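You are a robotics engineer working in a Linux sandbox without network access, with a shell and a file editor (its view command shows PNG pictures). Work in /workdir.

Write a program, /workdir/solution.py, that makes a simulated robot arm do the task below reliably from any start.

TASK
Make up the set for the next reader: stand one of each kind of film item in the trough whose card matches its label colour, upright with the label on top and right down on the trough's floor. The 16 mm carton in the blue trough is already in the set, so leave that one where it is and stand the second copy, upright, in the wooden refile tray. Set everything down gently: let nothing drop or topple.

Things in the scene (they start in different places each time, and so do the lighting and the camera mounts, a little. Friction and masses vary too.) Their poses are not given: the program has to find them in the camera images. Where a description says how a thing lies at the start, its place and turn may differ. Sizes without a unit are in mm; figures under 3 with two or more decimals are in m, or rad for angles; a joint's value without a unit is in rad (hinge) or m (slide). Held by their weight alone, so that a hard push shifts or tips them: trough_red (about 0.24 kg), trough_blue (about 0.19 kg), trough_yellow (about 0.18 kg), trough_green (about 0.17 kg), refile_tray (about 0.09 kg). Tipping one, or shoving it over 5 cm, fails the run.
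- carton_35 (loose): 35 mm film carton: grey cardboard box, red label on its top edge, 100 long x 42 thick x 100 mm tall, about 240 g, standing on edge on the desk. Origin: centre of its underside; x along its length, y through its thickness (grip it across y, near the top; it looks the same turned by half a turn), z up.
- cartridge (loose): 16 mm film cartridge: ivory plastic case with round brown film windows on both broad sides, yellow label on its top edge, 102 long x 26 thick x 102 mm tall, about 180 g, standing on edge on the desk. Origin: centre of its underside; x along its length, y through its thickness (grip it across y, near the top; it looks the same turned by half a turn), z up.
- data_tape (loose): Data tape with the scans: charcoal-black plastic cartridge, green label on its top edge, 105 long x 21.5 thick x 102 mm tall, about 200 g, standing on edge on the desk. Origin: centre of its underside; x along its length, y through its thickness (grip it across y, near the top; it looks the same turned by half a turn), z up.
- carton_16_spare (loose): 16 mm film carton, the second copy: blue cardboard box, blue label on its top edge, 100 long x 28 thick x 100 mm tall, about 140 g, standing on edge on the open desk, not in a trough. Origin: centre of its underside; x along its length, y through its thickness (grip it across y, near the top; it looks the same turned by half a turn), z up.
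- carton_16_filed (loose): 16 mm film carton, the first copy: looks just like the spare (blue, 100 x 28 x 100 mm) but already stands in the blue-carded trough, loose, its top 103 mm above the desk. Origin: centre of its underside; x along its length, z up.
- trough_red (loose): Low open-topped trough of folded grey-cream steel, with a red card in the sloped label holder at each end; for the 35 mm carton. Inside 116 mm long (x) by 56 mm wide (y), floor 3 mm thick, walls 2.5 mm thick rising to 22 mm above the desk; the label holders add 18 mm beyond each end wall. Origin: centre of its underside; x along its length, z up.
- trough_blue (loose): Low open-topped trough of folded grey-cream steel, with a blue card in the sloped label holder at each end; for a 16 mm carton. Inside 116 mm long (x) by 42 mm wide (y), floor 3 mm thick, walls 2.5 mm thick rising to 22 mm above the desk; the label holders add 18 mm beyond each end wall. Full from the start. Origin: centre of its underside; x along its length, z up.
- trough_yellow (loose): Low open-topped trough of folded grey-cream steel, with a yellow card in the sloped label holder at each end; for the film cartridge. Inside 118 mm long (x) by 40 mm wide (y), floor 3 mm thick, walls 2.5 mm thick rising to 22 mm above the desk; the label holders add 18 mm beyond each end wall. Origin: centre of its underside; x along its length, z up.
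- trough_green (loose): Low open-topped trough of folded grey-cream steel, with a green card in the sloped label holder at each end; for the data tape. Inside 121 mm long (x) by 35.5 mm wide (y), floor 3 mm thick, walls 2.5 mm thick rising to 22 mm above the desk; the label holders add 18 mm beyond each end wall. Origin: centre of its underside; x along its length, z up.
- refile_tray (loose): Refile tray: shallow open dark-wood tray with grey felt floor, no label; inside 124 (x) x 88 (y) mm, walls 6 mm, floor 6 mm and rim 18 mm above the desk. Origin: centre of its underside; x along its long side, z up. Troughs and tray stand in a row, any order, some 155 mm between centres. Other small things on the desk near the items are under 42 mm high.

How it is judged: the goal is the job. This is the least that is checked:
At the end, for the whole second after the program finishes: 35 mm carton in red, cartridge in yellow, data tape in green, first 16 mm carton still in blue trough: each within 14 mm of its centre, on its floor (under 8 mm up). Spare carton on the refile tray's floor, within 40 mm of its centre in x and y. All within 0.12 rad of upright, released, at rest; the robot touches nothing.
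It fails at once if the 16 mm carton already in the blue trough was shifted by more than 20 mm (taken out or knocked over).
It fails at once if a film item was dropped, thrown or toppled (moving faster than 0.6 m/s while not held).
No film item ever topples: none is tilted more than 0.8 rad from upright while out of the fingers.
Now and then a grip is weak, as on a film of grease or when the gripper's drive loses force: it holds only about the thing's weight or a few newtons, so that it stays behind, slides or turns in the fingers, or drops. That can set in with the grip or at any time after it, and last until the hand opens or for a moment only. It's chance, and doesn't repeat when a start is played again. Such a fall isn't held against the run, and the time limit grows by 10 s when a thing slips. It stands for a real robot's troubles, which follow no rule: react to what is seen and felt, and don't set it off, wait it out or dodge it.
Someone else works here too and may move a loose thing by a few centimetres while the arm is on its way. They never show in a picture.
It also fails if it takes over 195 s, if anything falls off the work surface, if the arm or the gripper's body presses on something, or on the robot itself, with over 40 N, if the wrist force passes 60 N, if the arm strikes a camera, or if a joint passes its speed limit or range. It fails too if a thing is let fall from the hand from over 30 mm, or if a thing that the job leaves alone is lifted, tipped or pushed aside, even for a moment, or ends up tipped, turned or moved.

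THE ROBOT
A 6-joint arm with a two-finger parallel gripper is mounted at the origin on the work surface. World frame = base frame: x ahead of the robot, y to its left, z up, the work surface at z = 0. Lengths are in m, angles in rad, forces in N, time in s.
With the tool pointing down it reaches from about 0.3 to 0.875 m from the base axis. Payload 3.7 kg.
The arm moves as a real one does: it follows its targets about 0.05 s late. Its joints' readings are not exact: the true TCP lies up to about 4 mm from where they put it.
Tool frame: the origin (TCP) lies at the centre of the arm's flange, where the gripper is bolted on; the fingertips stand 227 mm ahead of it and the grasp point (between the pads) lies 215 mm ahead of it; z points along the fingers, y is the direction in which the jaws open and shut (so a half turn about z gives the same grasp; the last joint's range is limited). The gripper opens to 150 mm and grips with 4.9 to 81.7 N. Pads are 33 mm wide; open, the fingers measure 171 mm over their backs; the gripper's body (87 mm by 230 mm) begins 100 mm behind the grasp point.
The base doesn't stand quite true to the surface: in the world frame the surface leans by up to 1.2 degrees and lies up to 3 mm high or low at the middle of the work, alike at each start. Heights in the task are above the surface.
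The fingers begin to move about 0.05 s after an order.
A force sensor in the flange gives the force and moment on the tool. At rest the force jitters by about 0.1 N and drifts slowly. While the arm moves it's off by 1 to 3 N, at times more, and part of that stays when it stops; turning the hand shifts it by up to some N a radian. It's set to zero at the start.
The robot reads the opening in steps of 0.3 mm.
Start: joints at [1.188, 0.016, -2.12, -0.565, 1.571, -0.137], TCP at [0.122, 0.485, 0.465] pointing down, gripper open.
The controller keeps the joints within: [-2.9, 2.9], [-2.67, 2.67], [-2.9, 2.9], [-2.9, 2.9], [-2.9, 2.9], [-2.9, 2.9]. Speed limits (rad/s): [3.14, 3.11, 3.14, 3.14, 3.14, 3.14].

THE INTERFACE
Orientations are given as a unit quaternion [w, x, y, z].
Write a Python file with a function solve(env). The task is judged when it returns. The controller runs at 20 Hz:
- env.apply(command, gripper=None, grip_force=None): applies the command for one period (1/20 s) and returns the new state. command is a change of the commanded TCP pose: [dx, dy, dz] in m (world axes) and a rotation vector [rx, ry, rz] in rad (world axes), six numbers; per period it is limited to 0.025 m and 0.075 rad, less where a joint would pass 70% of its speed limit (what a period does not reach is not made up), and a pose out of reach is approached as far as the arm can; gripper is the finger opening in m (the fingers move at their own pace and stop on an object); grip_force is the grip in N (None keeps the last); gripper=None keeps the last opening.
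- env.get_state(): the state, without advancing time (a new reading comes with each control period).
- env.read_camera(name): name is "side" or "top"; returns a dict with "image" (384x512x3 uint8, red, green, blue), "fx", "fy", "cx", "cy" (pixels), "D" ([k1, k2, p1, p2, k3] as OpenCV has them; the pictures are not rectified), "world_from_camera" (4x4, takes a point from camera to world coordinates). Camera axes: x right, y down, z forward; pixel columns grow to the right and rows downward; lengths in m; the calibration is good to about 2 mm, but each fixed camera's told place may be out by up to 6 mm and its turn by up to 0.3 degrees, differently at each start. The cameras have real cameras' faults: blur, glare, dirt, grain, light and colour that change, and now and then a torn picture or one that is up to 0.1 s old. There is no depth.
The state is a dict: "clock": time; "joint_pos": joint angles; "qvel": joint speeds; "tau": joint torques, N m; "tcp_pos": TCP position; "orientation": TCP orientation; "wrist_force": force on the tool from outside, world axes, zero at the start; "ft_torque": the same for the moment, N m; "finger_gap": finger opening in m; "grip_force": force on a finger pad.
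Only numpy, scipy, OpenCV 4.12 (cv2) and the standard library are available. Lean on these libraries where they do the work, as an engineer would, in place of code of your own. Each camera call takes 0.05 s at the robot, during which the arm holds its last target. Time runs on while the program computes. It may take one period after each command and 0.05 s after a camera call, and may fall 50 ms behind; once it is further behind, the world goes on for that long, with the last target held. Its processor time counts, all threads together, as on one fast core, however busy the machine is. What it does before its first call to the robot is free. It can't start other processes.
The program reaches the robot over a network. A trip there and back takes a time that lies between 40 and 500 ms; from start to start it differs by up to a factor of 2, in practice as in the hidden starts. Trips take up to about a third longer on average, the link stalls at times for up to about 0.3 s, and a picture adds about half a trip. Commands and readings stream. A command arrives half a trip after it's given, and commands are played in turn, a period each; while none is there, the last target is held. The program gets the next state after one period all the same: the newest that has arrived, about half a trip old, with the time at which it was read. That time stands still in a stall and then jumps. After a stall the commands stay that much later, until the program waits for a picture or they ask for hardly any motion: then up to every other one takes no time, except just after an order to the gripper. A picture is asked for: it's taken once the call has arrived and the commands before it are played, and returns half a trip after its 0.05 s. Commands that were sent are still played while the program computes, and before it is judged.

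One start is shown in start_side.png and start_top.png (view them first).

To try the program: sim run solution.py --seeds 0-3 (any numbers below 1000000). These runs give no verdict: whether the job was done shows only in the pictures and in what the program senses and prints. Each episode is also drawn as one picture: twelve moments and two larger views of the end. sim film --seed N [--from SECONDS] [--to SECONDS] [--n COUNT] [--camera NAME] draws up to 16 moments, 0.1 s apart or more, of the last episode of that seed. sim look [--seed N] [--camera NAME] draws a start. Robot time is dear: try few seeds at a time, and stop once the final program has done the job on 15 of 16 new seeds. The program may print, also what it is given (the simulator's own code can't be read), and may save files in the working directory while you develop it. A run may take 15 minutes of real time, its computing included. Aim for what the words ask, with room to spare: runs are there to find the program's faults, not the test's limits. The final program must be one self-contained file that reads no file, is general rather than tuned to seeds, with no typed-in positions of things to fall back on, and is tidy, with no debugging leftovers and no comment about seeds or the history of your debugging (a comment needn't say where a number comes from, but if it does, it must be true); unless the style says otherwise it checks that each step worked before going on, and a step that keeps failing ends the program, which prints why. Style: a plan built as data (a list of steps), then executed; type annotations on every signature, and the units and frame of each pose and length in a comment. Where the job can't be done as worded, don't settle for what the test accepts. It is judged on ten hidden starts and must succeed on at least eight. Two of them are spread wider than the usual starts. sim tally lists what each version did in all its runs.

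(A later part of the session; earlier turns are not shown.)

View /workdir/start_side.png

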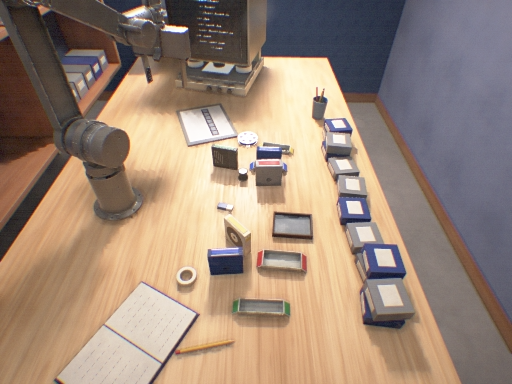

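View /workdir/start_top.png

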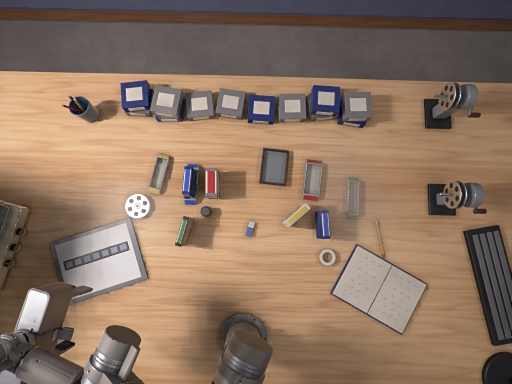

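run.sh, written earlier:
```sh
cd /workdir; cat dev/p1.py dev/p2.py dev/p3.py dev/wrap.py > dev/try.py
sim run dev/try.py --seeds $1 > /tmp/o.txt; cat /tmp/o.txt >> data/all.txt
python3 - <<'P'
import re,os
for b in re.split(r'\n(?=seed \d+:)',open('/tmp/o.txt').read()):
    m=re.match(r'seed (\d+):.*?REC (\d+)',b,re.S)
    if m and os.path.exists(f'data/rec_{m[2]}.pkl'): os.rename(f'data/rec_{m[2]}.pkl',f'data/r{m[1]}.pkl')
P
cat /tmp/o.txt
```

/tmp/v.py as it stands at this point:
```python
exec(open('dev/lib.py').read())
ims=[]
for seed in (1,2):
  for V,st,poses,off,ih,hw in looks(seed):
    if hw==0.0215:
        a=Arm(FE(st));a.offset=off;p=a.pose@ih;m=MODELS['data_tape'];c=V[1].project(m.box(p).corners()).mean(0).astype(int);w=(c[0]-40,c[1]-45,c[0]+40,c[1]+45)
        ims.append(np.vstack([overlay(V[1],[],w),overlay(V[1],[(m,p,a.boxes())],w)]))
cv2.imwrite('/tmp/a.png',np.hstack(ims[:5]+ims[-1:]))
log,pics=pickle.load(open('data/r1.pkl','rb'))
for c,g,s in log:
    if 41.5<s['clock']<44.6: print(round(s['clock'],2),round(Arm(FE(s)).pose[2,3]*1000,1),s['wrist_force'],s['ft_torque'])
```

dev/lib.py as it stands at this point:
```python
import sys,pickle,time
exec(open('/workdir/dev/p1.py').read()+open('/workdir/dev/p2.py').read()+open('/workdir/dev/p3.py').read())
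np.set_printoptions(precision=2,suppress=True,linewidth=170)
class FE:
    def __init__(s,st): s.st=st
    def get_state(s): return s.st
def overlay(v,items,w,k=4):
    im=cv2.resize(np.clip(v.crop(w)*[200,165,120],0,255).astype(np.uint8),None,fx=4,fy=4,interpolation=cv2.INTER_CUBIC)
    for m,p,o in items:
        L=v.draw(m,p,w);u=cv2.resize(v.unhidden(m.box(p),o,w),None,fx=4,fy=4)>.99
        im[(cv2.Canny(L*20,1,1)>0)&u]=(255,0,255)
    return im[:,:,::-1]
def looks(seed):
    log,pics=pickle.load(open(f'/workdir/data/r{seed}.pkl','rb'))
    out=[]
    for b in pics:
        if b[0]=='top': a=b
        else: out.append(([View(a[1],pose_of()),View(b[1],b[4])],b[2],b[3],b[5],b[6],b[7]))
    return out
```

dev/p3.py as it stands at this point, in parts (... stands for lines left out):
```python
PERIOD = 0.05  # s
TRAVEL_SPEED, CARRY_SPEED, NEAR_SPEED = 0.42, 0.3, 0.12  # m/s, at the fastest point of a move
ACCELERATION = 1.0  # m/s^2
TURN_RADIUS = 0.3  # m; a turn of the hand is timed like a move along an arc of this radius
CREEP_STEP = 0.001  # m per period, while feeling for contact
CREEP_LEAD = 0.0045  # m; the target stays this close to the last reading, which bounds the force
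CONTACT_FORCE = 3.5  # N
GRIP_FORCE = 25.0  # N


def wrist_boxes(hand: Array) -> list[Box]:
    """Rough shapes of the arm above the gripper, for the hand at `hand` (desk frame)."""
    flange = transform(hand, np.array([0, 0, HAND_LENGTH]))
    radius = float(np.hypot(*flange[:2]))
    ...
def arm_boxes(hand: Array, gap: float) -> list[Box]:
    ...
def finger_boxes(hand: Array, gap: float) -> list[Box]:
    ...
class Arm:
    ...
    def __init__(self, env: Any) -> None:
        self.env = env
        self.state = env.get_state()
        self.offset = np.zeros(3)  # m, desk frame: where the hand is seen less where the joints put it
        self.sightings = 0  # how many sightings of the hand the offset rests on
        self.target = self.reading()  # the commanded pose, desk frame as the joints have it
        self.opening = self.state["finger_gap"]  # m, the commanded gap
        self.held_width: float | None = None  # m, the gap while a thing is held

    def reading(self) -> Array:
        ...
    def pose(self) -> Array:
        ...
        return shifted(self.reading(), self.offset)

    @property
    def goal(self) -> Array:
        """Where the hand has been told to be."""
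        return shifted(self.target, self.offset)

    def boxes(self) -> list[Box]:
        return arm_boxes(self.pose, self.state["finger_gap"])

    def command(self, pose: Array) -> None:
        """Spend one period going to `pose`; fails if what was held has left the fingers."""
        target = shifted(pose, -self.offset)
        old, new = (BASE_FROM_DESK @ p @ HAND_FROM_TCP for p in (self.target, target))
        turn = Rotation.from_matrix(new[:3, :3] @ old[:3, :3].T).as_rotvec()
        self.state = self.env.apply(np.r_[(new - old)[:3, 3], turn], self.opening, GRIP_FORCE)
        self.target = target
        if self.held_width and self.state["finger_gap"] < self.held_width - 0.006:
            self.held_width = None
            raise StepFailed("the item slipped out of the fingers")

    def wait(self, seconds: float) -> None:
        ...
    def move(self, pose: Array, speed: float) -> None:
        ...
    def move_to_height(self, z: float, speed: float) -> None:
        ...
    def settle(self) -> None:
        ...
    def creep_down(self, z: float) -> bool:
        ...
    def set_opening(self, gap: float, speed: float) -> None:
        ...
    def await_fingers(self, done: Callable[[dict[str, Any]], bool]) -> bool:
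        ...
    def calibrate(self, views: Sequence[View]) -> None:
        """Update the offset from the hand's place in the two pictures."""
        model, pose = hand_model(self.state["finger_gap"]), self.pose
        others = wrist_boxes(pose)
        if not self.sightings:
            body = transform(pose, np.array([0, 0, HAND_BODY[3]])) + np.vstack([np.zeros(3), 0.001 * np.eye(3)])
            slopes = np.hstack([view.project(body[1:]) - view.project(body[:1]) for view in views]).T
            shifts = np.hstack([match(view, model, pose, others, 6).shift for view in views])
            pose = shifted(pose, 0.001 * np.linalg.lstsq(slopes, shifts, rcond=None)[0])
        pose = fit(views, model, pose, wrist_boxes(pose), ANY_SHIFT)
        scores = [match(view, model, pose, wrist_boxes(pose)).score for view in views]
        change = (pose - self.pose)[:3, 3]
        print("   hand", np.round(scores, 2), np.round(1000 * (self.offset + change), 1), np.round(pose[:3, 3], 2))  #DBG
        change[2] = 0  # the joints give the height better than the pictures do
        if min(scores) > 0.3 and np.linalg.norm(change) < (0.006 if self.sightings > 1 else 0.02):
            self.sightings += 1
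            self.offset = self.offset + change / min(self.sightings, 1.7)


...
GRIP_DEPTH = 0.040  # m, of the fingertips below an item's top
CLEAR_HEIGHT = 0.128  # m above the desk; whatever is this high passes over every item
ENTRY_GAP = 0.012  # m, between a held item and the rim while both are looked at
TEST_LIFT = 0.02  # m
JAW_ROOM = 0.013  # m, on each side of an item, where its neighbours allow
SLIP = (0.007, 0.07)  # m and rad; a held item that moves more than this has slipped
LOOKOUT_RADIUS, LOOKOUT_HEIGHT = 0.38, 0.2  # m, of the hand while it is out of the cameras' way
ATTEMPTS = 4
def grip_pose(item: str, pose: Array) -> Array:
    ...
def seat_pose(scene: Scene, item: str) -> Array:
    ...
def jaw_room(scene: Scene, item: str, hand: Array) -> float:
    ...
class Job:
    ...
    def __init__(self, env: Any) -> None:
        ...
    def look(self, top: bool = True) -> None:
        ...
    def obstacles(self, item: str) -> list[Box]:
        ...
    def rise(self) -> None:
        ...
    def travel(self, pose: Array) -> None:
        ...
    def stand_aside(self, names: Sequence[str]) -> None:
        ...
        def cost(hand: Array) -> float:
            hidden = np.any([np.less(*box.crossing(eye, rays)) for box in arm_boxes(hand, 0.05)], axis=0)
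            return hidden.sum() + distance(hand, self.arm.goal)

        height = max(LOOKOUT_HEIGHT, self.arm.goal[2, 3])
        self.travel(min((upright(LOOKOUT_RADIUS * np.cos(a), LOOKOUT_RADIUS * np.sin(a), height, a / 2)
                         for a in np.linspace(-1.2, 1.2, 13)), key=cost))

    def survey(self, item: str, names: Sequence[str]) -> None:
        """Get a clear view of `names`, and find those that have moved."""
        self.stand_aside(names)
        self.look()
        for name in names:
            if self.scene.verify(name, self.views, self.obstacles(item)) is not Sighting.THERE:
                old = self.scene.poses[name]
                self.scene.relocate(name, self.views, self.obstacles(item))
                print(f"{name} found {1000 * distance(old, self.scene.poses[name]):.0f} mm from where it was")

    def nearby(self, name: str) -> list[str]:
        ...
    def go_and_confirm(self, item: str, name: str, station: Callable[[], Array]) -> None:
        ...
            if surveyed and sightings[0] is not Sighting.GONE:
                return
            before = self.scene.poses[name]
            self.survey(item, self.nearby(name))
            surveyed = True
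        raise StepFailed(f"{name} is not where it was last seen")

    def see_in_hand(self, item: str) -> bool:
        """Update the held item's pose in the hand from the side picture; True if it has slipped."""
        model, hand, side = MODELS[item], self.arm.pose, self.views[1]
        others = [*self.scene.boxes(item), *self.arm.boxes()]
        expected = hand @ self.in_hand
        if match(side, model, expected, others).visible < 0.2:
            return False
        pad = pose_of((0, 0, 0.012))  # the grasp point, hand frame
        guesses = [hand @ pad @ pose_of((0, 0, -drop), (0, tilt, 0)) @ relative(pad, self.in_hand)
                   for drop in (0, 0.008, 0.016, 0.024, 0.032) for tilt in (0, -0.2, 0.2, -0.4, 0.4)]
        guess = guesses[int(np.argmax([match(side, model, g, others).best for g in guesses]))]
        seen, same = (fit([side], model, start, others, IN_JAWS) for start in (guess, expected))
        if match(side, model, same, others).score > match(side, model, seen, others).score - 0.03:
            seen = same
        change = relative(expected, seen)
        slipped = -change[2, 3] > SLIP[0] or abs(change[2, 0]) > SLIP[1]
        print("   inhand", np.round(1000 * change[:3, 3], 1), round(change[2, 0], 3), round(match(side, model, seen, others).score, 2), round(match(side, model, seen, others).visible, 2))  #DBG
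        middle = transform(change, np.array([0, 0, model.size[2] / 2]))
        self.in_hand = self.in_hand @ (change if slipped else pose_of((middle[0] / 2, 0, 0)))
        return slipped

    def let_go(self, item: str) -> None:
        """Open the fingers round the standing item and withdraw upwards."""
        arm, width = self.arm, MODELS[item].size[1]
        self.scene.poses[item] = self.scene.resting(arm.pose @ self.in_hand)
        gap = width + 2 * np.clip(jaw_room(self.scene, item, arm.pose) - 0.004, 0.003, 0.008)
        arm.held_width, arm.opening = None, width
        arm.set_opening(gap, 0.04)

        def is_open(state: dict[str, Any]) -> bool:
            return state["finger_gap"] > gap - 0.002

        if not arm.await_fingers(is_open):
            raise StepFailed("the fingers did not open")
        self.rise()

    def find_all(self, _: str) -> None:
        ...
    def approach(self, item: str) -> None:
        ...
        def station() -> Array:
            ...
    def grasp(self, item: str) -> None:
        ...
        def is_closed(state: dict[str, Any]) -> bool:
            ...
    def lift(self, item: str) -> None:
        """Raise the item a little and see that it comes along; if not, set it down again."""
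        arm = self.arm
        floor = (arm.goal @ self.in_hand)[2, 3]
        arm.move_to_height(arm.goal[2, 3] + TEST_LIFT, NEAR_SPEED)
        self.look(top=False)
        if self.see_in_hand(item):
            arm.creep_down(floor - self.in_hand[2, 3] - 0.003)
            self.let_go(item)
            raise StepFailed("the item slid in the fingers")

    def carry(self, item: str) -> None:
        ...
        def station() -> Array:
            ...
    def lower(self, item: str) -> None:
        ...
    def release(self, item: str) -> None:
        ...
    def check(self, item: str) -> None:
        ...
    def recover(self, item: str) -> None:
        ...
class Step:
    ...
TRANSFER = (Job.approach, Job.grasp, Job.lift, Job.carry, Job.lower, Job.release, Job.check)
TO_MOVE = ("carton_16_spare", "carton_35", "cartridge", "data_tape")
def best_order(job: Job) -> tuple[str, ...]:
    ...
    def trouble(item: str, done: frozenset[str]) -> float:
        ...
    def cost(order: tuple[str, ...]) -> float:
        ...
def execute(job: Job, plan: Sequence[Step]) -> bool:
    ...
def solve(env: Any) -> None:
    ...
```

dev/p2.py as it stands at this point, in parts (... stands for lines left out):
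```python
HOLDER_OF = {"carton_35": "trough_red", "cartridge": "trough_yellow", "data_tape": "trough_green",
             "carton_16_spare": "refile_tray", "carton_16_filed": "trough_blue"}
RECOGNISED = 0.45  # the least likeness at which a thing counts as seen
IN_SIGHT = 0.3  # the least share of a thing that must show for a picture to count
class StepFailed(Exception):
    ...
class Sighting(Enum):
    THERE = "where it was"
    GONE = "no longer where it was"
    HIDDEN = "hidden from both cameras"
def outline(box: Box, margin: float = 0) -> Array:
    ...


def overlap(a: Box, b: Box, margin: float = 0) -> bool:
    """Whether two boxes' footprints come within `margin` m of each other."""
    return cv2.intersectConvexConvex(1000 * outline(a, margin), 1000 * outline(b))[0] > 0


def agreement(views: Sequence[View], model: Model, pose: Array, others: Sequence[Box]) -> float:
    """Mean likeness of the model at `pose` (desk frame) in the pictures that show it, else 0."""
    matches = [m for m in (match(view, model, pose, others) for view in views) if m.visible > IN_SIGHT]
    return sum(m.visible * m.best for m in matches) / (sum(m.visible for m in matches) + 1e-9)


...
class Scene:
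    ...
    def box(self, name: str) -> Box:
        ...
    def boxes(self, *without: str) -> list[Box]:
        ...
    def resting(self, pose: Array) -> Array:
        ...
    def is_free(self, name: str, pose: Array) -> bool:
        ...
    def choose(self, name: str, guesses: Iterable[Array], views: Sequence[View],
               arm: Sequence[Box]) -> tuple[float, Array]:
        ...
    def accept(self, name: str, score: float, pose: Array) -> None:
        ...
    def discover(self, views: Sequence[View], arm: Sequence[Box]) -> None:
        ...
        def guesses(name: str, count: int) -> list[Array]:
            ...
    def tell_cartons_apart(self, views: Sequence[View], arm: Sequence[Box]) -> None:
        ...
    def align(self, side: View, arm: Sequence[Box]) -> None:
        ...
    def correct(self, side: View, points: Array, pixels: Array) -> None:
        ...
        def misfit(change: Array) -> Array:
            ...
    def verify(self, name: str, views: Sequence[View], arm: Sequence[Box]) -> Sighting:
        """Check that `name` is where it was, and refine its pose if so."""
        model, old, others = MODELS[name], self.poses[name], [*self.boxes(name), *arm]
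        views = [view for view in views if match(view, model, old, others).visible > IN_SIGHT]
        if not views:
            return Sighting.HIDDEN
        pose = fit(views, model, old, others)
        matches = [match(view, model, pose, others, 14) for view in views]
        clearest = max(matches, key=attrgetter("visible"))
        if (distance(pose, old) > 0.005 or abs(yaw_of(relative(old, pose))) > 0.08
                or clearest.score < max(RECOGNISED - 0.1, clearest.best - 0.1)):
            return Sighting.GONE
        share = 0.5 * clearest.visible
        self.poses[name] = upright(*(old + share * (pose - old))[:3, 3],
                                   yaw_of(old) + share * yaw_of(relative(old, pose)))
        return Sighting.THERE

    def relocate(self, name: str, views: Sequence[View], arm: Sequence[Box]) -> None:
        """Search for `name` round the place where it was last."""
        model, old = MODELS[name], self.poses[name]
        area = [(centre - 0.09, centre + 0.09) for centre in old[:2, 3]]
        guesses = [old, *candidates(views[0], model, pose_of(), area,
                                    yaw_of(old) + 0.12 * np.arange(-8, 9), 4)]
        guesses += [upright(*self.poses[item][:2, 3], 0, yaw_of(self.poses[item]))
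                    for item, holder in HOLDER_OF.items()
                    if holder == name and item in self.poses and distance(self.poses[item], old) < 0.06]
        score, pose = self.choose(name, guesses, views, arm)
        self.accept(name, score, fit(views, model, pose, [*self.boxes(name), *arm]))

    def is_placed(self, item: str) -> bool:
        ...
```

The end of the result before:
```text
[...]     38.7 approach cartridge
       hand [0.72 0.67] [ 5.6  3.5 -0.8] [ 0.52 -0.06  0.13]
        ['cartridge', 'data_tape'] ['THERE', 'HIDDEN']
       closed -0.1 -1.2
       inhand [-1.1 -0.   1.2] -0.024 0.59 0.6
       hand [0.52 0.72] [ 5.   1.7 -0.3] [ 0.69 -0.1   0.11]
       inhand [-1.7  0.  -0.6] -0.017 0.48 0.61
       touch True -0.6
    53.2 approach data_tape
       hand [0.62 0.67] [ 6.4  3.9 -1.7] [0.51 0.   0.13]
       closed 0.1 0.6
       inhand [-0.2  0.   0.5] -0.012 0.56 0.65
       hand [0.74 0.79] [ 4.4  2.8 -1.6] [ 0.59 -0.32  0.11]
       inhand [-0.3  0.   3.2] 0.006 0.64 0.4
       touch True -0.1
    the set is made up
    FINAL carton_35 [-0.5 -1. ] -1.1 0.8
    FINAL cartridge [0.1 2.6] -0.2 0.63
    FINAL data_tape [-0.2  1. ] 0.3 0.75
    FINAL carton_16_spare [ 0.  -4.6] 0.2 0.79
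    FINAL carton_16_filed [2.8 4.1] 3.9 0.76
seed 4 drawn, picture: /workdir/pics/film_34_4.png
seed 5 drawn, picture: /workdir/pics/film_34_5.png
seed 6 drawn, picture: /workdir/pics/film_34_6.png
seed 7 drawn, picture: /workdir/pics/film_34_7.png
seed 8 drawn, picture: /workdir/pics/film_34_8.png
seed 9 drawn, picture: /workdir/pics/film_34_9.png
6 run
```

```bash
cd /workdir; cat > /tmp/e.py <<'E'
exec(open('dev/lib.py').read())
rows=[]
for seed in range(1,10):
    Ls=looks(seed);VF,stF,PF,offF,_,_=Ls[-1];sc=Scene(PF);aF=Arm(FE(stF));aF.offset=offF
    log,_=pickle.load(open(f'data/r{seed}.pkl','rb'))
    for it in TO_MOVE:
        m=MODELS[it];w=m.size[1];k=max(i for i,l in enumerate(Ls) if l[5]==w);V,st,P,off,ih,_=Ls[k]
        rel=next(s for c,g,s in log if s['clock']>st['clock'] and g and g>0.01);hr=Arm(FE(rel)).pose
        o=sc.boxes(it)+aF.boxes();ft=fit(VF[:1],m,PF[it],o);fs=fit(VF[1:],m,PF[it],o)
        true=relative(hr,ft)[1,3];trues=relative(hr,fs)[1,3]
        p0=Arm(FE(st)).pose;hm=hand_model(st['finger_gap']);p=shifted(p0,off);wb=wrist_boxes(p)
        est=[relative(p0,fit(vs,hm,p,wb,fr))[1,3] for vs,fr in((V,ANY_SHIFT),(V,ANY_SHIFT[:2]),(V[:1],ANY_SHIFT[:2]),(V[1:],ANY_SHIFT[:2]))]
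        it_=relative(p0,fit(V[1:],m,p@ih,Scene(P).boxes()+arm_boxes(p,w),ON_DESK[:2]))[1,3]
        r=np.r_[trues,est,it_,off@p0[:3,1]]-true;rows.append(r*1000)
        print(seed,it[-5:],p0[:2,3],round(true*1000,1),r*1000,'vs trough',relative(P[HOLDER_OF[it]],ft)[:2,3]*1000)
print('side-final, xyz, xy, top, side, item, prior');print(np.mean(rows,0),np.std(rows,0),np.abs(rows).max(0))
E
OMP_NUM_THREADS=1 python3 /tmp/e.py
cat > /tmp/v.py <<'E'
exec(open('dev/lib.py').read())
ims=[]
for seed,n,t0,t1 in ((5,'trough_yellow',55,60),(4,'trough_green',56,61)):
  for V,st,poses,off,ih,hw in looks(seed):
    if t0<st['clock']<t1:
        a=Arm(FE(st));a.offset=off;p=poses[n];m=MODELS[n];c=V[1].project(m.box(p).corners()).mean(0).astype(int);w=(c[0]-40,c[1]-45,c[0]+40,c[1]+35)
        o=a.boxes()+Scene(poses).boxes(n)+[MODELS['cartridge'].box(a.pose@ih)];f=fit(V[1:],m,p,o)
        print(st['clock'],match(V[1],m,f,o,14),relative(p,f)[:2,3]*1000,yaw_of(relative(p,f)))
        ims.append(np.vstack([overlay(V[1],[],w),overlay(V[1],[(m,p,o)],w)]))
cv2.imwrite('/tmp/a.png',np.hstack(ims[:6]))
E
python3 /tmp/v.py
```

View /tmp/a.png

```text
1 spare [ 0.68 -0.08] 5.8 [-2.27 -0.05 -0.15  0.46 -0.59 -0.1   0.77] vs trough [ 0.82 -0.25]
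1 on_35 [ 0.62 -0.22] 10.6 [-1.79 -1.61 -2.03 -1.73 -2.69 -0.73 -5.99] vs trough [0.66 1.22]
1 ridge [0.57 0.1 ] 5.0 [-1.9  -0.54 -0.08 -0.43  1.56 -1.23  1.65] vs trough [ 3.03 -0.63]
1 _tape [ 0.63 -0.33] 10.9 [-1.19 -3.24 -3.92 -2.43 -4.49 -3.5  -3.52] vs trough [-0.18  1.33]
2 spare [0.59 0.31] -1.0 [ 0.16 -2.81  1.    1.7   2.69  2.85  1.31] vs trough [1.14 2.34]
2 on_35 [0.67 0.09] -0.8 [-0.09 -0.04  2.24  2.11  2.5   1.71  2.02] vs trough [1.01 0.33]
2 ridge [ 0.54 -0.06] 1.0 [-0.28 -0.02 -0.43  0.82 -0.67  0.   -3.65] vs trough [0.32 0.86]
2 _tape [ 0.55 -0.42] 1.7 [ 0.83 -2.07 -1.78 -2.54 -1.79  0.43 -1.56] vs trough [0.02 0.39]
3 spare [ 0.62 -0.34] -3.6 [-0.64 -1.01 -1.42 -0.48 -1.83 -0.51  0.32] vs trough [ 0.52 -0.5 ]
3 on_35 [0.59 0.11] -5.2 [-0.14 -0.27  2.66  0.04  2.92 -0.69  2.66] vs trough [ 2.17 -1.16]
3 ridge [0.53 0.03] -5.4 [0.56 1.64 2.17 1.61 2.51 0.99 1.3 ] vs trough [-1.84 -1.51]
3 _tape [ 0.69 -0.11] -3.2 [ 0.29 -0.87 -0.35 -0.71  0.07 -0.66  1.81] vs trough [-0.   -1.52]
4 spare [ 0.64 -0.3 ] 1.4 [-1.96 -1.49 -2.31 -0.5  -3.94 -1.33  0.3 ] vs trough [-1.03 -0.38]
4 on_35 [0.58 0.13] -4.5 [ 1.   -2.91  0.86 -1.23  3.12  1.41  4.44] vs trough [0.55 1.66]
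4 ridge [0.7 0. ] -4.5 [0.93 1.67 1.69 1.67 2.15 2.94 4.5 ] vs trough [ 0.57 -3.21]
4 _tape [0.56 0.35] -6.1 [ 3.02 -1.4   1.97  0.51  7.39  5.5   6.48] vs trough [ 3.22 -4.75]
5 spare [ 0.69 -0.01] -3.8 [-0.27  1.7   1.02  1.73 -1.65  2.41  3.61] vs trough [ 0.21 -2.13]
5 on_35 [ 0.52 -0.38] 2.1 [ 1.11 -0.33 -0.3  -0.51 -0.3   0.99 -0.08] vs trough [ 1.52 -0.61]
5 ridge [0.6  0.28] -3.5 [-2.96  0.    0.34  0.38  1.72  0.08  0.27] vs trough [1.66 0.22]
5 _tape [ 0.65 -0.22] 0.8 [ 1.31 -0.65 -0.7  -1.03 -0.63  1.06 -1.95] vs trough [ 1.85 -1.74]
6 spare [ 0.59 -0.07] -2.3 [-0.05  0.32  0.46  0.57  1.77  1.09 -0.81] vs trough [0.78 0.6 ]
6 on_35 [0.65 0.27] -3.8 [ 0.44  0.35  1.42  1.06  3.7  -0.26  1.41] vs trough [ 0.65 -2.07]
6 ridge [0.57 0.38] -5.8 [-0.87 -1.6   2.44  0.89  8.9   0.33  1.97] vs trough [-0.19  0.73]
6 _tape [ 0.55 -0.36] 0.7 [ 1.56 -0.57 -0.73  0.03 -0.81 -0.34 -0.35] vs trough [-0.67 -1.74]
7 spare [0.71 0.05] -5.3 [-0.7   2.9   2.86  2.86  2.46  2.16  4.56] vs trough [-0.14 -2.91]
7 on_35 [ 0.52 -0.42] 1.1 [ 0.76 -1.52 -2.12 -1.34 -2.09 -1.14 -6.45] vs trough [2.84 1.71]
7 ridge [0.64 0.25] -5.6 [-0.29  0.48  1.38  1.55  2.73  0.22  5.74] vs trough [ 1.01 -1.96]
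7 _tape [0.55 0.35] -5.2 [0.62 1.64 1.75 1.74 1.78 4.7  3.77] vs trough [-0.3 -1.4]
8 spare [0.63 0.26] -6.8 [1.31 0.04 2.51 2.53 4.1  4.7  4.74] vs trough [ 1.38 -1.22]
8 on_35 [0.66 0.03] -3.9 [ 0.32 -1.94 -1.43 -1.87  2.28  0.38  2.16] vs trough [1.44 0.67]
8 ridge [ 0.6  -0.18] -1.2 [-0.98 -2.61 -2.79 -2.35 -3.97 -2.41 -1.09] vs trough [-1.95  1.52]
8 _tape [0.58 0.15] -5.3 [2.92 1.7  2.98 2.67 2.94 4.75 2.67] vs trough [-0.12 -1.93]
9 spare [0.56 0.12] 0.5 [0.58 3.   2.76 2.88 0.43 1.45 0.62] vs trough [-0.23 -1.29]
9 on_35 [ 0.69 -0.01] 0.4 [ 0.47  0.67 -0.15  0.74 -1.16 -0.46  2.94] vs trough [ 2.09 -2.3 ]
9 ridge [ 0.68 -0.1 ] 2.4 [-0.47 -1.62 -1.76 -1.7  -2.14 -1.59 -1.43] vs trough [1.6  0.25]
9 _tape [ 0.58 -0.33] 3.8 [ 1.8  -1.67 -2.57 -0.92 -2.67  0.69 -1.07] vs trough [ 0.43 -0.7 ]
side-final, xyz, xy, top, side, item, prior
[ 0.09 -0.41  0.21  0.24  0.73  0.72  0.95] [1.31 1.56 1.86 1.55 2.95 2.01 2.96] [3.02 3.24 3.92 2.88 8.9  5.5  6.48]
57.0917 Match(visible=0.31061887741088867, score=0.2276003062725067, best=0.4715561270713806, shift=array([-4,  7])) [ 2.94 -5.16] 0.04943174491544357
57.75 Match(visible=0.3078254461288452, score=0.22453781962394714, best=0.465514212846756, shift=array([-4,  7])) [ 3.08 -4.99] 0.058400305797862914
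59.2167 Match(visible=0.9216705560684204, score=0.25276461243629456, best=0.25276461243629456, shift=array([0, 0])) [-0.64 -0.05] -0.005217667630874471
59.9583 Match(visible=0.9347224831581116, score=0.37473154067993164, best=0.37473154067993164, shift=array([0, 0])) [-0.5  -1.28] -0.04749995254716029
```

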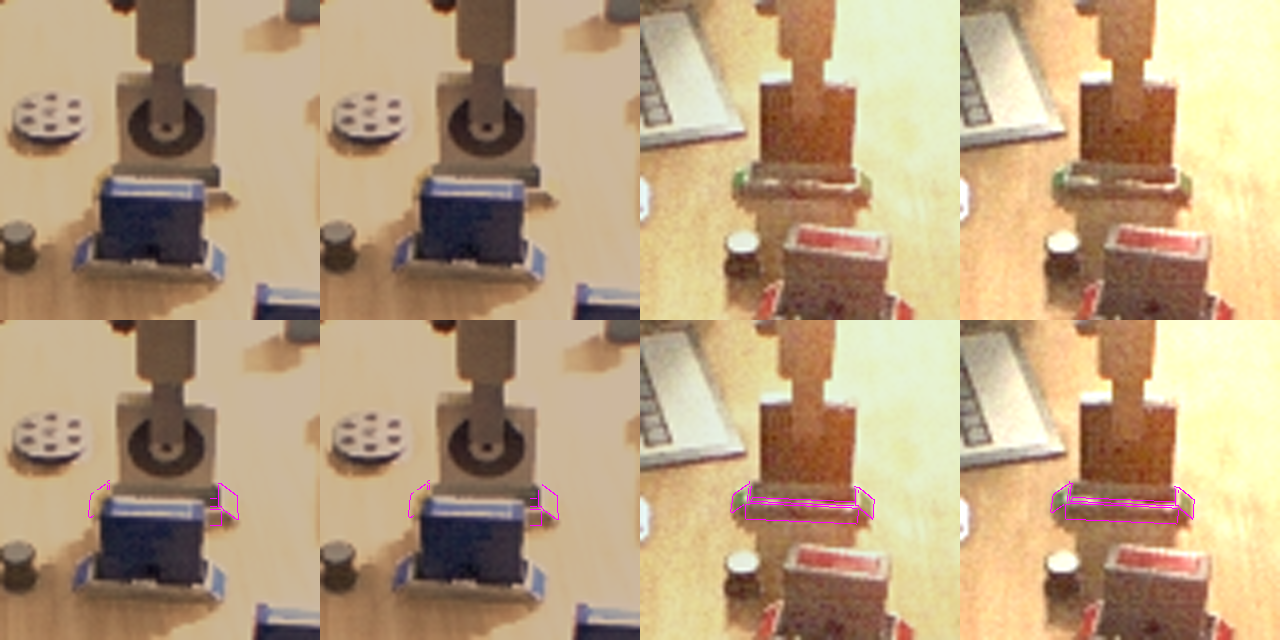

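```bash
cd /workdir; cat > /tmp/g.py <<'E'
exec(open('dev/lib.py').read())
for seed in map(int,sys.argv[1:]):
    log,pics=pickle.load(open(f'data/r{seed}.pkl','rb'));seg=[]
    for c,g,s in log+[(0,1,0)]:
        if g==0: seg.append(s)
        elif seg:
            f=np.array([x['grip_force'] for x in seg[12:]]);gp=np.array([x['finger_gap'] for x in seg[12:]])*1000
            if len(f):print(seed,round(seg[0]['clock'],1),round(seg[-1]['clock'],1),'F',f.min().round(1),np.median(f).round(1),f.max().round(1),'gap',gp.min().round(1),gp.max().round(1),'!!' if f.min()<22 else '')
            seg=[]
E
python3 /tmp/g.py 1 6 8; cat > /tmp/v.py <<'E'
exec(open('dev/lib.py').read())
for seed,a,b in((6,14.5,18.3),(8,25.5,29)):
  log,pics=pickle.load(open(f'data/r{seed}.pkl','rb'))
  for c,g,s in log[::2]:
    if a<s['clock']<b: print(round(s['clock'],2),round(Arm(FE(s)).pose[2,3]*1000,1),s['wrist_force'],round(s['grip_force'],1),s['finger_gap'])
E
python3 /tmp/v.py
```

```text
1 8.2 18.4 F 25.0 25.0 25.0 gap 41.8 41.8 
1 25.3 28.2 F 25.0 25.0 25.0 gap 21.3 21.3 
1 36.2 44.1 F 24.9 25.0 25.0 gap 21.3 21.3 
1 52.7 60.3 F 24.8 24.8 24.9 gap 27.8 27.8 
1 67.0 74.8 F 25.0 25.0 25.0 gap 25.9 25.9 
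6 8.3 17.3 F 19.8 19.8 25.0 gap 27.8 27.8 !!
6 24.3 32.4 F 25.0 25.0 25.0 gap 21.3 21.3 
6 39.8 48.7 F 24.8 24.9 25.0 gap 25.9 25.9 
6 57.7 65.6 F 25.0 25.0 25.0 gap 41.8 41.8 
8 8.4 16.6 F 24.7 24.7 24.9 gap 25.9 25.9 
8 26.5 28.5 F 7.2 7.2 7.2 gap 42.1 42.1 !!
8 35.5 43.6 F 25.0 25.0 25.0 gap 41.8 41.8 
8 49.8 58.0 F 24.7 24.8 24.8 gap 28.1 28.1 
8 64.2 72.4 F 24.9 24.9 25.0 gap 21.3 21.3 
14.93 103.5 [ 1.8  -5.54 -0.46] 19.8 0.027755
15.03 103.5 [ 1.78 -5.49 -0.41] 19.8 0.027755
15.13 103.9 [ 2.7  -4.87  0.2 ] 19.8 0.027755
15.23 99.5 [ 2.81 -5.74  0.57] 19.8 0.027755
15.33 90.2 [ 1.87 -6.22 -0.56] 19.8 0.027755
15.43 83.4 [ 2.38 -4.83 -1.79] 19.8 0.027755
15.53 82.7 [ 2.04 -5.74 -0.69] 19.8 0.027755
15.62 83.1 [ 2.16 -5.51 -0.74] 19.8 0.027755
15.73 83.8 [ 2.2  -4.44 -0.6 ] 19.8 0.027755
15.83 82.8 [ 2.87 -5.75 -1.04] 19.8 0.027755
15.93 80.2 [ 1.85 -5.79 -1.32] 19.8 0.027755
16.03 79.4 [ 2.24 -5.96 -0.82] 19.8 0.027755
16.13 78.6 [ 1.75 -5.89  0.24] 19.8 0.027755
16.23 76.0 [ 2.12 -5.99  0.  ] 19.8 0.027755
16.33 74.8 [ 1.83 -5.79 -0.61] 19.8 0.027755
16.43 74.0 [ 2.62 -5.7  -0.26] 19.8 0.027755
16.53 71.7 [ 2.24 -5.89 -0.22] 19.8 0.027755
16.63 70.1 [ 2.81 -5.77 -1.2 ] 19.8 0.027755
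16.73 69.3 [ 2.87 -6.25 -0.68] 19.8 0.027755
16.83 67.2 [ 1.85 -5.89 -0.7 ] 19.8 0.027755
16.93 65.7 [ 1.37 -5.22  2.19] 19.8 0.027755
17.03 65.1 [ 2.18 -6.04  2.02] 19.8 0.027755
17.05 64.8 [ 2.22 -5.69  2.39] 19.8 0.027755
17.23 61.4 [ 1.97 -5.48  1.83] 19.8 0.027755
17.33 61.3 [ 1.84 -5.38  0.95] 19.8 0.027755
17.43 61.1 [ 1.91 -5.16  2.23] 19.8 0.027755
17.53 60.7 [ 2.44 -5.19  2.17] 19.8 0.027755
17.62 60.2 [ 1.73 -5.04 -0.37] 0.0 0.030805
17.73 60.1 [ 1.97 -5.23 -0.25] 0.0 0.034769999999999995
17.83 60.1 [ 1.91 -5.31 -0.15] 0.0 0.038735
17.93 60.1 [ 1.81 -5.31 -0.18] 0.0 0.043005
18.03 60.1 [ 1.73 -5.11 -0.2 ] 0.0 0.04392
18.13 60.1 [ 1.75 -5.14 -0.35] 0.0 0.04392
18.23 60.1 [ 1.73 -5.11 -0.24] 0.0 0.04392
25.56 92.0 [-2.86  5.1   1.08] 0.0 0.06801499999999999
25.66 82.8 [-1.84  5.76 -0.15] 0.0 0.06801499999999999
25.76 70.9 [-2.76  5.8  -0.62] 0.0 0.06801499999999999
25.86 61.6 [-2.02  5.78 -0.26] 0.0 0.06801499999999999
25.96 58.6 [-2.06  6.01  0.11] 0.0 0.06770999999999999
26.06 59.5 [-2.66  5.49  0.77] 0.0 0.06405
26.06 59.5 [-2.66  5.49  0.77] 0.0 0.06405
26.26 60.5 [-2.72  5.77 -0.29] 0.0 0.056729999999999996
26.36 60.6 [-2.2   5.93  0.06] 0.0 0.05551
26.46 60.7 [-2.24  5.9   0.18] 0.0 0.051545
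26.56 60.7 [-2.52  5.93  0.08] 0.0 0.04697
26.66 60.7 [-2.66  6.42  0.5 ] 0.4 0.042394999999999995
26.76 60.7 [-2.01  5.72 -0.97] 25.0 0.041784999999999996
26.86 60.7 [-2.16  6.61 -0.32] 25.0 0.041784999999999996
26.96 60.7 [-2.66  6.75  0.24] 7.4 0.042089999999999995
27.06 60.7 [-2.85  6.68  0.12] 7.2 0.042089999999999995
27.48 60.7 [-2.68  6.7  -0.61] 7.2 0.042089999999999995
27.57 61.5 [-2.58  5.9  -1.61] 7.2 0.042089999999999995
27.68 66.9 [-2.26  5.93 -1.12] 7.2 0.042089999999999995
27.77 75.9 [-2.92  6.88 -0.9 ] 7.2 0.042089999999999995
27.88 82.3 [-2.7   6.09 -0.21] 7.2 0.042089999999999995
27.98 82.9 [-2.46  5.4   0.55] 7.2 0.042089999999999995
28.43 81.0 [-2.27  4.99  0.68] 7.2 0.042089999999999995
28.53 79.6 [-1.84  4.81  0.26] 7.2 0.042089999999999995
28.63 78.7 [-2.37  5.06  0.74] 7.2 0.042089999999999995
28.73 78.6 [-2.7   5.95 -0.12] 0.0 0.043615
28.83 78.6 [-2.77  5.92  0.06] 0.0 0.046665
28.93 78.7 [-2.68  5.82 -0.12] 0.0 0.050324999999999995
```

```bash
cd /workdir; python3 - <<'E'
s=open('dev/p3.py').read()
s=s.replace("change / min(self.sightings, 1.7)","change / min(self.sightings, 1.15)")
s=s.replace("GRIP_FORCE = 25.0  # N","GRIP_FORCE, FULL_FORCE = 25.0, 80.0  # N: the usual grip, and the answer to one that fades")
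s=s.replace("self.opening, GRIP_FORCE)","self.opening, self.force)")
s=s.replace('''        self.held_width: float''','''        self.force = GRIP_FORCE  # N, the commanded grip
        self.held_width: float''')
s=s.replace('''            self.held_width = None
            raise StepFailed("the item slipped out of the fingers")
''','''            self.held_width, self.force = None, GRIP_FORCE
            raise StepFailed("the item slipped out of the fingers")
        if self.held_width and not self.weak and self.state["grip_force"] < 0.9 * GRIP_FORCE:
            print(f"the grip faded to {self.state['grip_force']:.0f} N; squeezing harder")
            self.force = FULL_FORCE
''')
s=s.replace('''    def boxes(self) -> list[Box]:
        return arm_boxes''','''    @property
    def weak(self) -> bool:
        """Whether the present grip has been felt to fade."""
        return self.force > GRIP_FORCE

    def boxes(self) -> list[Box]:
        return arm_boxes''')
s=s.replace("arm.held_width, arm.opening = None, width","arm.held_width, arm.opening, arm.force = None, width, GRIP_FORCE")
s=s.replace('''        if self.see_in_hand(item):
            arm.creep''','''        if self.see_in_hand(item) or arm.weak:
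            arm.creep''')
s=s.replace('raise StepFailed("the item slid in the fingers")','raise StepFailed("the grip was too weak to trust")')
a=s.index('    def survey(');b=s.index('    def see_in_hand')
s=s[:a]+'''    def survey(self, item: str, names: Sequence[str]) -> bool:
        """Get a clear view of `names` and find them afresh; True if any of them had moved."""
        self.stand_aside(names)
        self.look()
        moved = False
        for name in names:
            old = self.scene.poses[name]
            self.scene.relocate(name, self.views, self.obstacles(item))
            if differs(old, self.scene.poses[name]):
                print(f"{name} is {1000 * distance(old, self.scene.poses[name]):.0f} mm from where it was")
                moved = True
        return moved

    def nearby(self, name: str) -> list[str]:
        """`name` and the items close enough to get in the fingers' way."""
        poses = self.scene.poses
        return [name] + [other for other in HOLDER_OF if other != name and other in poses
                         and distance(poses[other], poses[name]) < 0.11]

    def go_and_confirm(self, item: str, name: str, station: Callable[[], Array]) -> None:
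        """Take the hand to its `station` (desk frame) at `name`, and see that `name` is still there."""
        confirmed = False
        for _ in range(ATTEMPTS):
            self.travel(station())
            self.look()
            self.arm.calibrate(self.views)
            names = self.nearby(name)
            sightings = [self.scene.verify(other, self.views, self.obstacles(item)) for other in names]
            print("   ", names, [s.name for s in sightings])  #DBG
            if confirmed or (sightings[0] is Sighting.THERE and Sighting.GONE not in sightings):
                return
            confirmed = not self.survey(item, names)
        raise StepFailed(f"{name} does not stay where it is seen")

'''+s[b:]
open('dev/p3.py','w').write(s)
s=open('dev/p2.py').read()
a=s.index('        if (distance(pose, old) > 0.005');b=s.index('    def relocate')
s=s[:a]+'''        if differs(old, pose) or clearest.score < max(RECOGNISED - 0.15, clearest.best - 0.1):
            return Sighting.GONE
        return Sighting.THERE

'''+s[b:]
s=s.replace("Check that `name` is where it was, and refine its pose if so.","Check that `name` is where it is believed to be.")
s=s.replace('''def agreement(''','''def differs(a: Array, b: Array) -> bool:
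    """Whether two upright poses (desk frame) differ by more than a sighting's error."""
    return distance(a, b) > 0.005 or abs(fold(yaw_of(relative(a, b)))) > 0.08


def agreement(''')
open('dev/p2.py','w').write(s)
E
cat > dev/f.sh <<'E'
grep -vE '^\s+[0-9.]+ (grasp|lift|carry|lower|release|check|find_all|approach) |REC|THERE.\]$|  hand |  closed |printed:|drawn|touch True -?[01]\.|FINAL carton_16_filed' | awk '!/inhand/{print;next}{s=$0;gsub(/[][]/," ",s);split(s,a," ");if(a[4]<-4||a[4]>5||a[5]>.05||a[5]<-.05)print}'
E
bash dev/run.sh 10-17 | bash dev/f.sh; python3 /tmp/g.py 10 11 12 13 14 15 16 17 | grep '!!'
```

```text
seed 10: ran (81.95 s, 5.28 s of it while the program computed)
  peaks (forces smoothed over 0.04 s; joint_speed as a share of its limit): {'wrist_N': 16.87, 'joint_speed': 0.31}
    the grip faded to 5 N; squeezing harder
       inhand [ -0.9   0.  -19.1] -0.001 0.57 0.74
    lift cartridge failed: the grip was too weak to trust
    29.5 recover cartridge
    the set is made up
    FINAL carton_35 [-0.9  2.4] -0.6 0.85
    FINAL cartridge [-0.8  2.7] -0.8 0.71
    FINAL data_tape [2.3 6.4] -0.5 0.74
    FINAL carton_16_spare [ 1.6 -6.7] -0.4 0.84
seed 11: ran (68.83 s, 4.66 s of it while the program computed)
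  peaks (forces smoothed over 0.04 s; joint_speed as a share of its limit): {'wrist_N': 24.51, 'joint_speed': 0.35}
        ['trough_green', 'carton_16_filed'] ['THERE', 'HIDDEN']
    the set is made up
    FINAL carton_35 [0.1 2.9] -0.5 0.81
    FINAL cartridge [0.4 2.5] -0.0 0.67
    FINAL data_tape [1.7 1.5] -1.2 0.6
    FINAL carton_16_spare [ 1.6 -3.1] -0.8 0.65
seed 12: ran (71.43 s, 4.92 s of it while the program computed)
  peaks (forces smoothed over 0.04 s; joint_speed as a share of its limit): {'wrist_N': 22.23, 'joint_speed': 0.35}
    the set is made up
    FINAL carton_35 [-0.   0.7] 0.0 0.88
    FINAL cartridge [-0.8 -0.3] -1.1 0.77
    FINAL data_tape [0.8 1.8] -0.3 0.73
    FINAL carton_16_spare [-1.1  4.2] -0.7 0.83
seed 13: ran (79.09 s, 4.97 s of it while the program computed)
  peaks (forces smoothed over 0.04 s; joint_speed as a share of its limit): {'wrist_N': 19.82, 'joint_speed': 0.32}; upsets: ['carton_35 was moved 32 mm at 4.6 s']
        ['carton_35'] ['GONE']
    carton_35 is 32 mm from where it was
       inhand [-1.8  0.  -6.9] -0.018 0.45 0.74
    the set is made up
    FINAL carton_35 [-0.2  1.5] -0.2 0.77
    FINAL cartridge [-0.   4.2] -0.1 0.69
    FINAL data_tape [0.1 2.6] 0.1 0.76
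    FINAL carton_16_spare [ 0.8 -1.9] 0.0 0.79
seed 14: ran (64.33 s, 4.38 s of it while the program computed)
  peaks (forces smoothed over 0.04 s; joint_speed as a share of its limit): {'wrist_N': 26.23, 'joint_speed': 0.35}
    the set is made up
    FINAL carton_35 [-0.5  1.5] -0.5 0.83
    FINAL cartridge [-2.2 -2.4] -0.9 0.72
    FINAL data_tape [ 0.7 -0.8] 0.7 0.7
    FINAL carton_16_spare [ 1.3 -3. ] 0.6 0.82
seed 15: ran (63.69 s, 4.28 s of it while the program computed)
  peaks (forces smoothed over 0.04 s; joint_speed as a share of its limit): {'wrist_N': 25.11, 'joint_speed': 0.31}
    the set is made up
    FINAL carton_35 [-0.6  1.8] -0.7 0.87
    FINAL cartridge [-0.9 -3.7] 1.1 0.69
    FINAL data_tape [ 1.5 -1. ] 0.3 0.77
    FINAL carton_16_spare [-0.4 -2.3] 0.5 0.82
seed 16: ran (75.33 s, 4.88 s of it while the program computed)
  peaks (forces smoothed over 0.04 s; joint_speed as a share of its limit): {'wrist_N': 22.38, 'joint_speed': 0.34}; upsets: ['carton_35 was moved 20 mm at 4.3 s']
       inhand [-4.1 -0.   5.7] -0.045 0.32 0.53
        ['refile_tray'] ['HIDDEN']
    the grip faded to 15 N; squeezing harder
        ['refile_tray'] ['HIDDEN']
       touch True 2.8
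        ['carton_35'] ['GONE']
    carton_35 is 20 mm from where it was
    the set is made up
    FINAL carton_35 [-1.4  1.1] 0.2 0.81
    FINAL cartridge [-0.4  4.4] -1.3 0.69
    FINAL data_tape [-0.3 -0.5] 0.3 0.74
    FINAL carton_16_spare [-0.9 -2.5] -0.1 0.85
seed 17: ran (72.34 s, 4.52 s of it while the program computed)
  peaks (forces smoothed over 0.04 s; joint_speed as a share of its limit): {'wrist_N': 21.47, 'joint_speed': 0.34}
        ['data_tape'] ['GONE']
        ['data_tape'] ['GONE']
       inhand [-0.2  0.  -7.9] 0.003 0.34 0.76
       touch False -6.0
    the set is made up
    FINAL carton_35 [0.5 1. ] -0.2 0.81
    FINAL cartridge [-1.2  3. ] 0.1 0.74
    FINAL data_tape [-0.   0.4] 0.8 0.77
    FINAL carton_16_spare [-0.  -0.6] 0.2 0.85
8 run
10 26.0 28.3 F 4.4 4.4 4.5 gap 25.9 25.9 !!
16 38.6 52.0 F 8.8 80.0 80.0 gap 27.4 28.1 !!
```

```bash
cd /workdir; sed -i 's/for seed in range(1,10)/for seed in range(10,18)/' /tmp/e.py; OMP_NUM_THREADS=1 python3 /tmp/e.py | cut -c1-130; grep -E "^seed 1[367]:|inhand.* 0\.[34][0-9]* [0-9.]+$" /tmp/o.txt
cat > /tmp/v.py <<'E'
exec(open('dev/lib.py').read())
ims=[];W={MODELS[n].size[1]:n for n in TO_MOVE}
for seed in (13,16,17):
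  for V,st,poses,off,ih,hw in looks(seed):
    if hw:
        a=Arm(FE(st));a.offset=off;p=a.pose@ih;m=MODELS[W[hw]];o=a.boxes()+Scene(poses).boxes();mt=match(V[1],m,p,o,2)
        if mt.best<.5:
          print(seed,st['clock'],mt)
          c=V[1].project(m.box(p).corners()).mean(0).astype(int);w=(c[0]-35,c[1]-40,c[0]+35,c[1]+40)
          ims.append(np.vstack([overlay(V[1],[],w),overlay(V[1],[(m,p,o)],w)]))
cv2.imwrite('/tmp/a.png',np.hstack(ims[:7]))
E
python3 /tmp/v.py
```

View /tmp/a.png

```text
10 spare [0.61 0.26] -4.7 [ 1.19 -0.47  1.46  0.43  4.77  2.92  6.23] vs trough [ 1.98 -5.63]
10 on_35 [ 0.62 -0.02] -2.5 [-0.06 -1.63  0.61  3.99 -1.06 -0.7   1.94] vs trough [1.26 1.25]
10 ridge [ 0.69 -0.17] -0.1 [-0.99 -2.6  -2.47 -2.67 -1.49 -1.5  -1.55] vs trough [-0.81  2.01]
10 _tape [0.67 0.12] -4.4 [ 1.89 -4.17 -2.45 -0.24 -0.88  2.37  3.86] vs trough [2.35 5.36]
11 spare [0.62 0.04] -0.5 [-0.44  0.6   0.72 -0.4   1.4   0.62  1.88] vs trough [ 0.85 -1.05]
11 on_35 [ 0.65 -0.18] -1.1 [-0.45 -1.46 -0.78 -1.72 -0.03 -0.79 -2.64] vs trough [2.35 0.87]
11 ridge [ 0.56 -0.32] 0.2 [-0.64 -2.75 -2.07 -2.46 -2.05 -1.35 -3.84] vs trough [0.4  1.34]
11 _tape [0.56 0.15] -1.2 [ 0.22 -1.22  0.14 -0.46  0.28  0.2   0.16] vs trough [2.42 1.33]
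12 spare [ 0.55 -0.36] 6.2 [ 0.01 -2.15 -1.37 -2.69 -1.01 -0.56 -1.98] vs trough [-0.48  0.53]
12 on_35 [ 0.65 -0.03] 1.4 [ 0.13  0.13  1.37 -0.14  3.94 -1.26  1.1 ] vs trough [ 1.24 -0.24]
12 ridge [0.56 0.17] -1.1 [-0.46  0.71  1.44  1.17  6.85  0.16  4.76] vs trough [ 1.38 -0.15]
12 _tape [ 0.53 -0.24] 4.4 [ 1.32 -1.67 -1.27 -2.2   1.02  0.22 -1.67] vs trough [0.3  0.42]
13 spare [0.66 0.01] 0.8 [-0.69 -0.33  0.5   0.34  0.3   1.08  3.43] vs trough [ 0.76 -0.49]
13 on_35 [0.61 0.38] 0.3 [-1.78 -0.29  1.3   0.93  5.6  -6.39  2.3 ] vs trough [1.25 1.86]
13 ridge [ 0.63 -0.18] 3.4 [-1.03 -4.72 -2.76 -2.96 -2.3  -1.79 -2.91] vs trough [1.86 3.4 ]
13 _tape [ 0.55 -0.38] 4.6 [ 1.58 -1.78 -2.35 -1.09 -2.32 -0.93 -2.55] vs trough [0.63 0.04]
14 spare [0.55 0.11] 2.5 [1.4  1.84 4.92 2.35 5.18 3.45 3.07] vs trough [ 2.33 -1.38]
14 on_35 [ 0.68 -0.04] 5.9 [ 0.11 -1.55  0.46 -1.9   1.43 -0.3   0.06] vs trough [0.72 0.71]
14 ridge [0.53 0.31] -0.2 [2.58 0.71 2.77 2.51 9.25 2.86 2.84] vs trough [0.58 0.83]
14 _tape [ 0.52 -0.07] 4.9 [1.89 0.78 0.86 0.81 0.77 1.5  0.14] vs trough [ 0.97 -1.63]
15 spare [ 0.62 -0.04] 2.6 [-1.01  0.33 -0.67  0.4  -1.47  0.7  -1.18] vs trough [ 0.76 -0.68]
15 on_35 [ 0.6  -0.35] 5.0 [ 0.85 -1.68 -1.54 -2.01 -1.44  0.94  0.2 ] vs trough [ 1.06 -0.03]
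15 ridge [0.7  0.13] 0.1 [-1.59  1.49  1.03  1.41 -0.54 -1.85  1.91] vs trough [ 0.98 -1.76]
15 _tape [0.55 0.1 ] 1.3 [0.38 1.05 0.88 1.04 0.03 1.17 1.87] vs trough [ 2.19 -1.1 ]
16 spare [0.62 0.04] -5.6 [ 1.39  1.8   3.04  1.36  4.2  -0.64  1.78] vs trough [ 0.89 -2.17]
16 on_35 [0.57 0.35] -9.3 [ 0.77  0.53  2.09  2.06  9.48 -3.85  3.13] vs trough [1.34 0.82]
16 ridge [ 0.55 -0.33] -3.4 [-0.68 -2.33 -1.93 -1.9  -1.98 -2.67 -1.55] vs trough [1.72 1.35]
16 _tape [ 0.57 -0.24] -2.3 [ 0.86 -1.28 -0.78 -1.22 -0.54  3.5  -1.59] vs trough [ 0.67 -0.39]
17 spare [ 0.56 -0.33] 8.4 [-0.03 -0.53 -0.54 -1.57 -0.57  0.14 -1.44] vs trough [ 1.07 -0.59]
17 on_35 [0.52 0.29] 2.1 [ -0.22  -1.49   1.36  -1.91   3.16 -11.07   1.44] vs trough [0.47 1.16]
17 ridge [ 0.63 -0.15] 7.1 [-1.26 -2.97 -2.6  -3.56 -0.08 -1.46  0.96] vs trough [0.07 1.62]
17 _tape [ 0.54 -0.07] 7.0 [ 1.49 -0.8  -0.86 -0.65 -1.57  1.09  1.39] vs trough [ 0.63 -0.33]
side-final, xyz, xy, top, side, item, prior
[ 0.21 -0.87  0.02 -0.41  1.2  -0.44  0.67] [1.1  1.61 1.83 1.82 3.25 2.8  2.4 ] [ 2.58  4.72  4.92  3.99  9.48 11.07  6.23]
       inhand [-1.7  0.   0.6] -0.017 0.47 0.72
       inhand [1.4 0.  2.3] 0.01 0.43 0.29
       inhand [-0.9  0.  -0. ] 0.014 0.49 0.67
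seed 13: ran (79.09 s, 4.97 s of it while the program computed)
       inhand [-1.8  0.  -6.9] -0.018 0.45 0.74
       inhand [-1.5 -0.   1.3] 0.036 0.49 0.65
seed 16: ran (75.33 s, 4.88 s of it while the program computed)
       inhand [-4.1 -0.   5.7] -0.045 0.32 0.53
seed 17: ran (72.34 s, 4.52 s of it while the program computed)
       inhand [-0.2  0.  -7.9] 0.003 0.34 0.76
16 14.475 Match(visible=0.5448516011238098, score=0.40308669209480286, best=0.40308669209480286, shift=array([0, 0]))
17 12.95 Match(visible=0.7323301434516907, score=0.4959796965122223, best=0.4972318112850189, shift=array([ 0, -1]))
17 63.6417 Match(visible=0.7297798991203308, score=0.4817996621131897, best=0.4817996621131897, shift=array([0, 0]))
```

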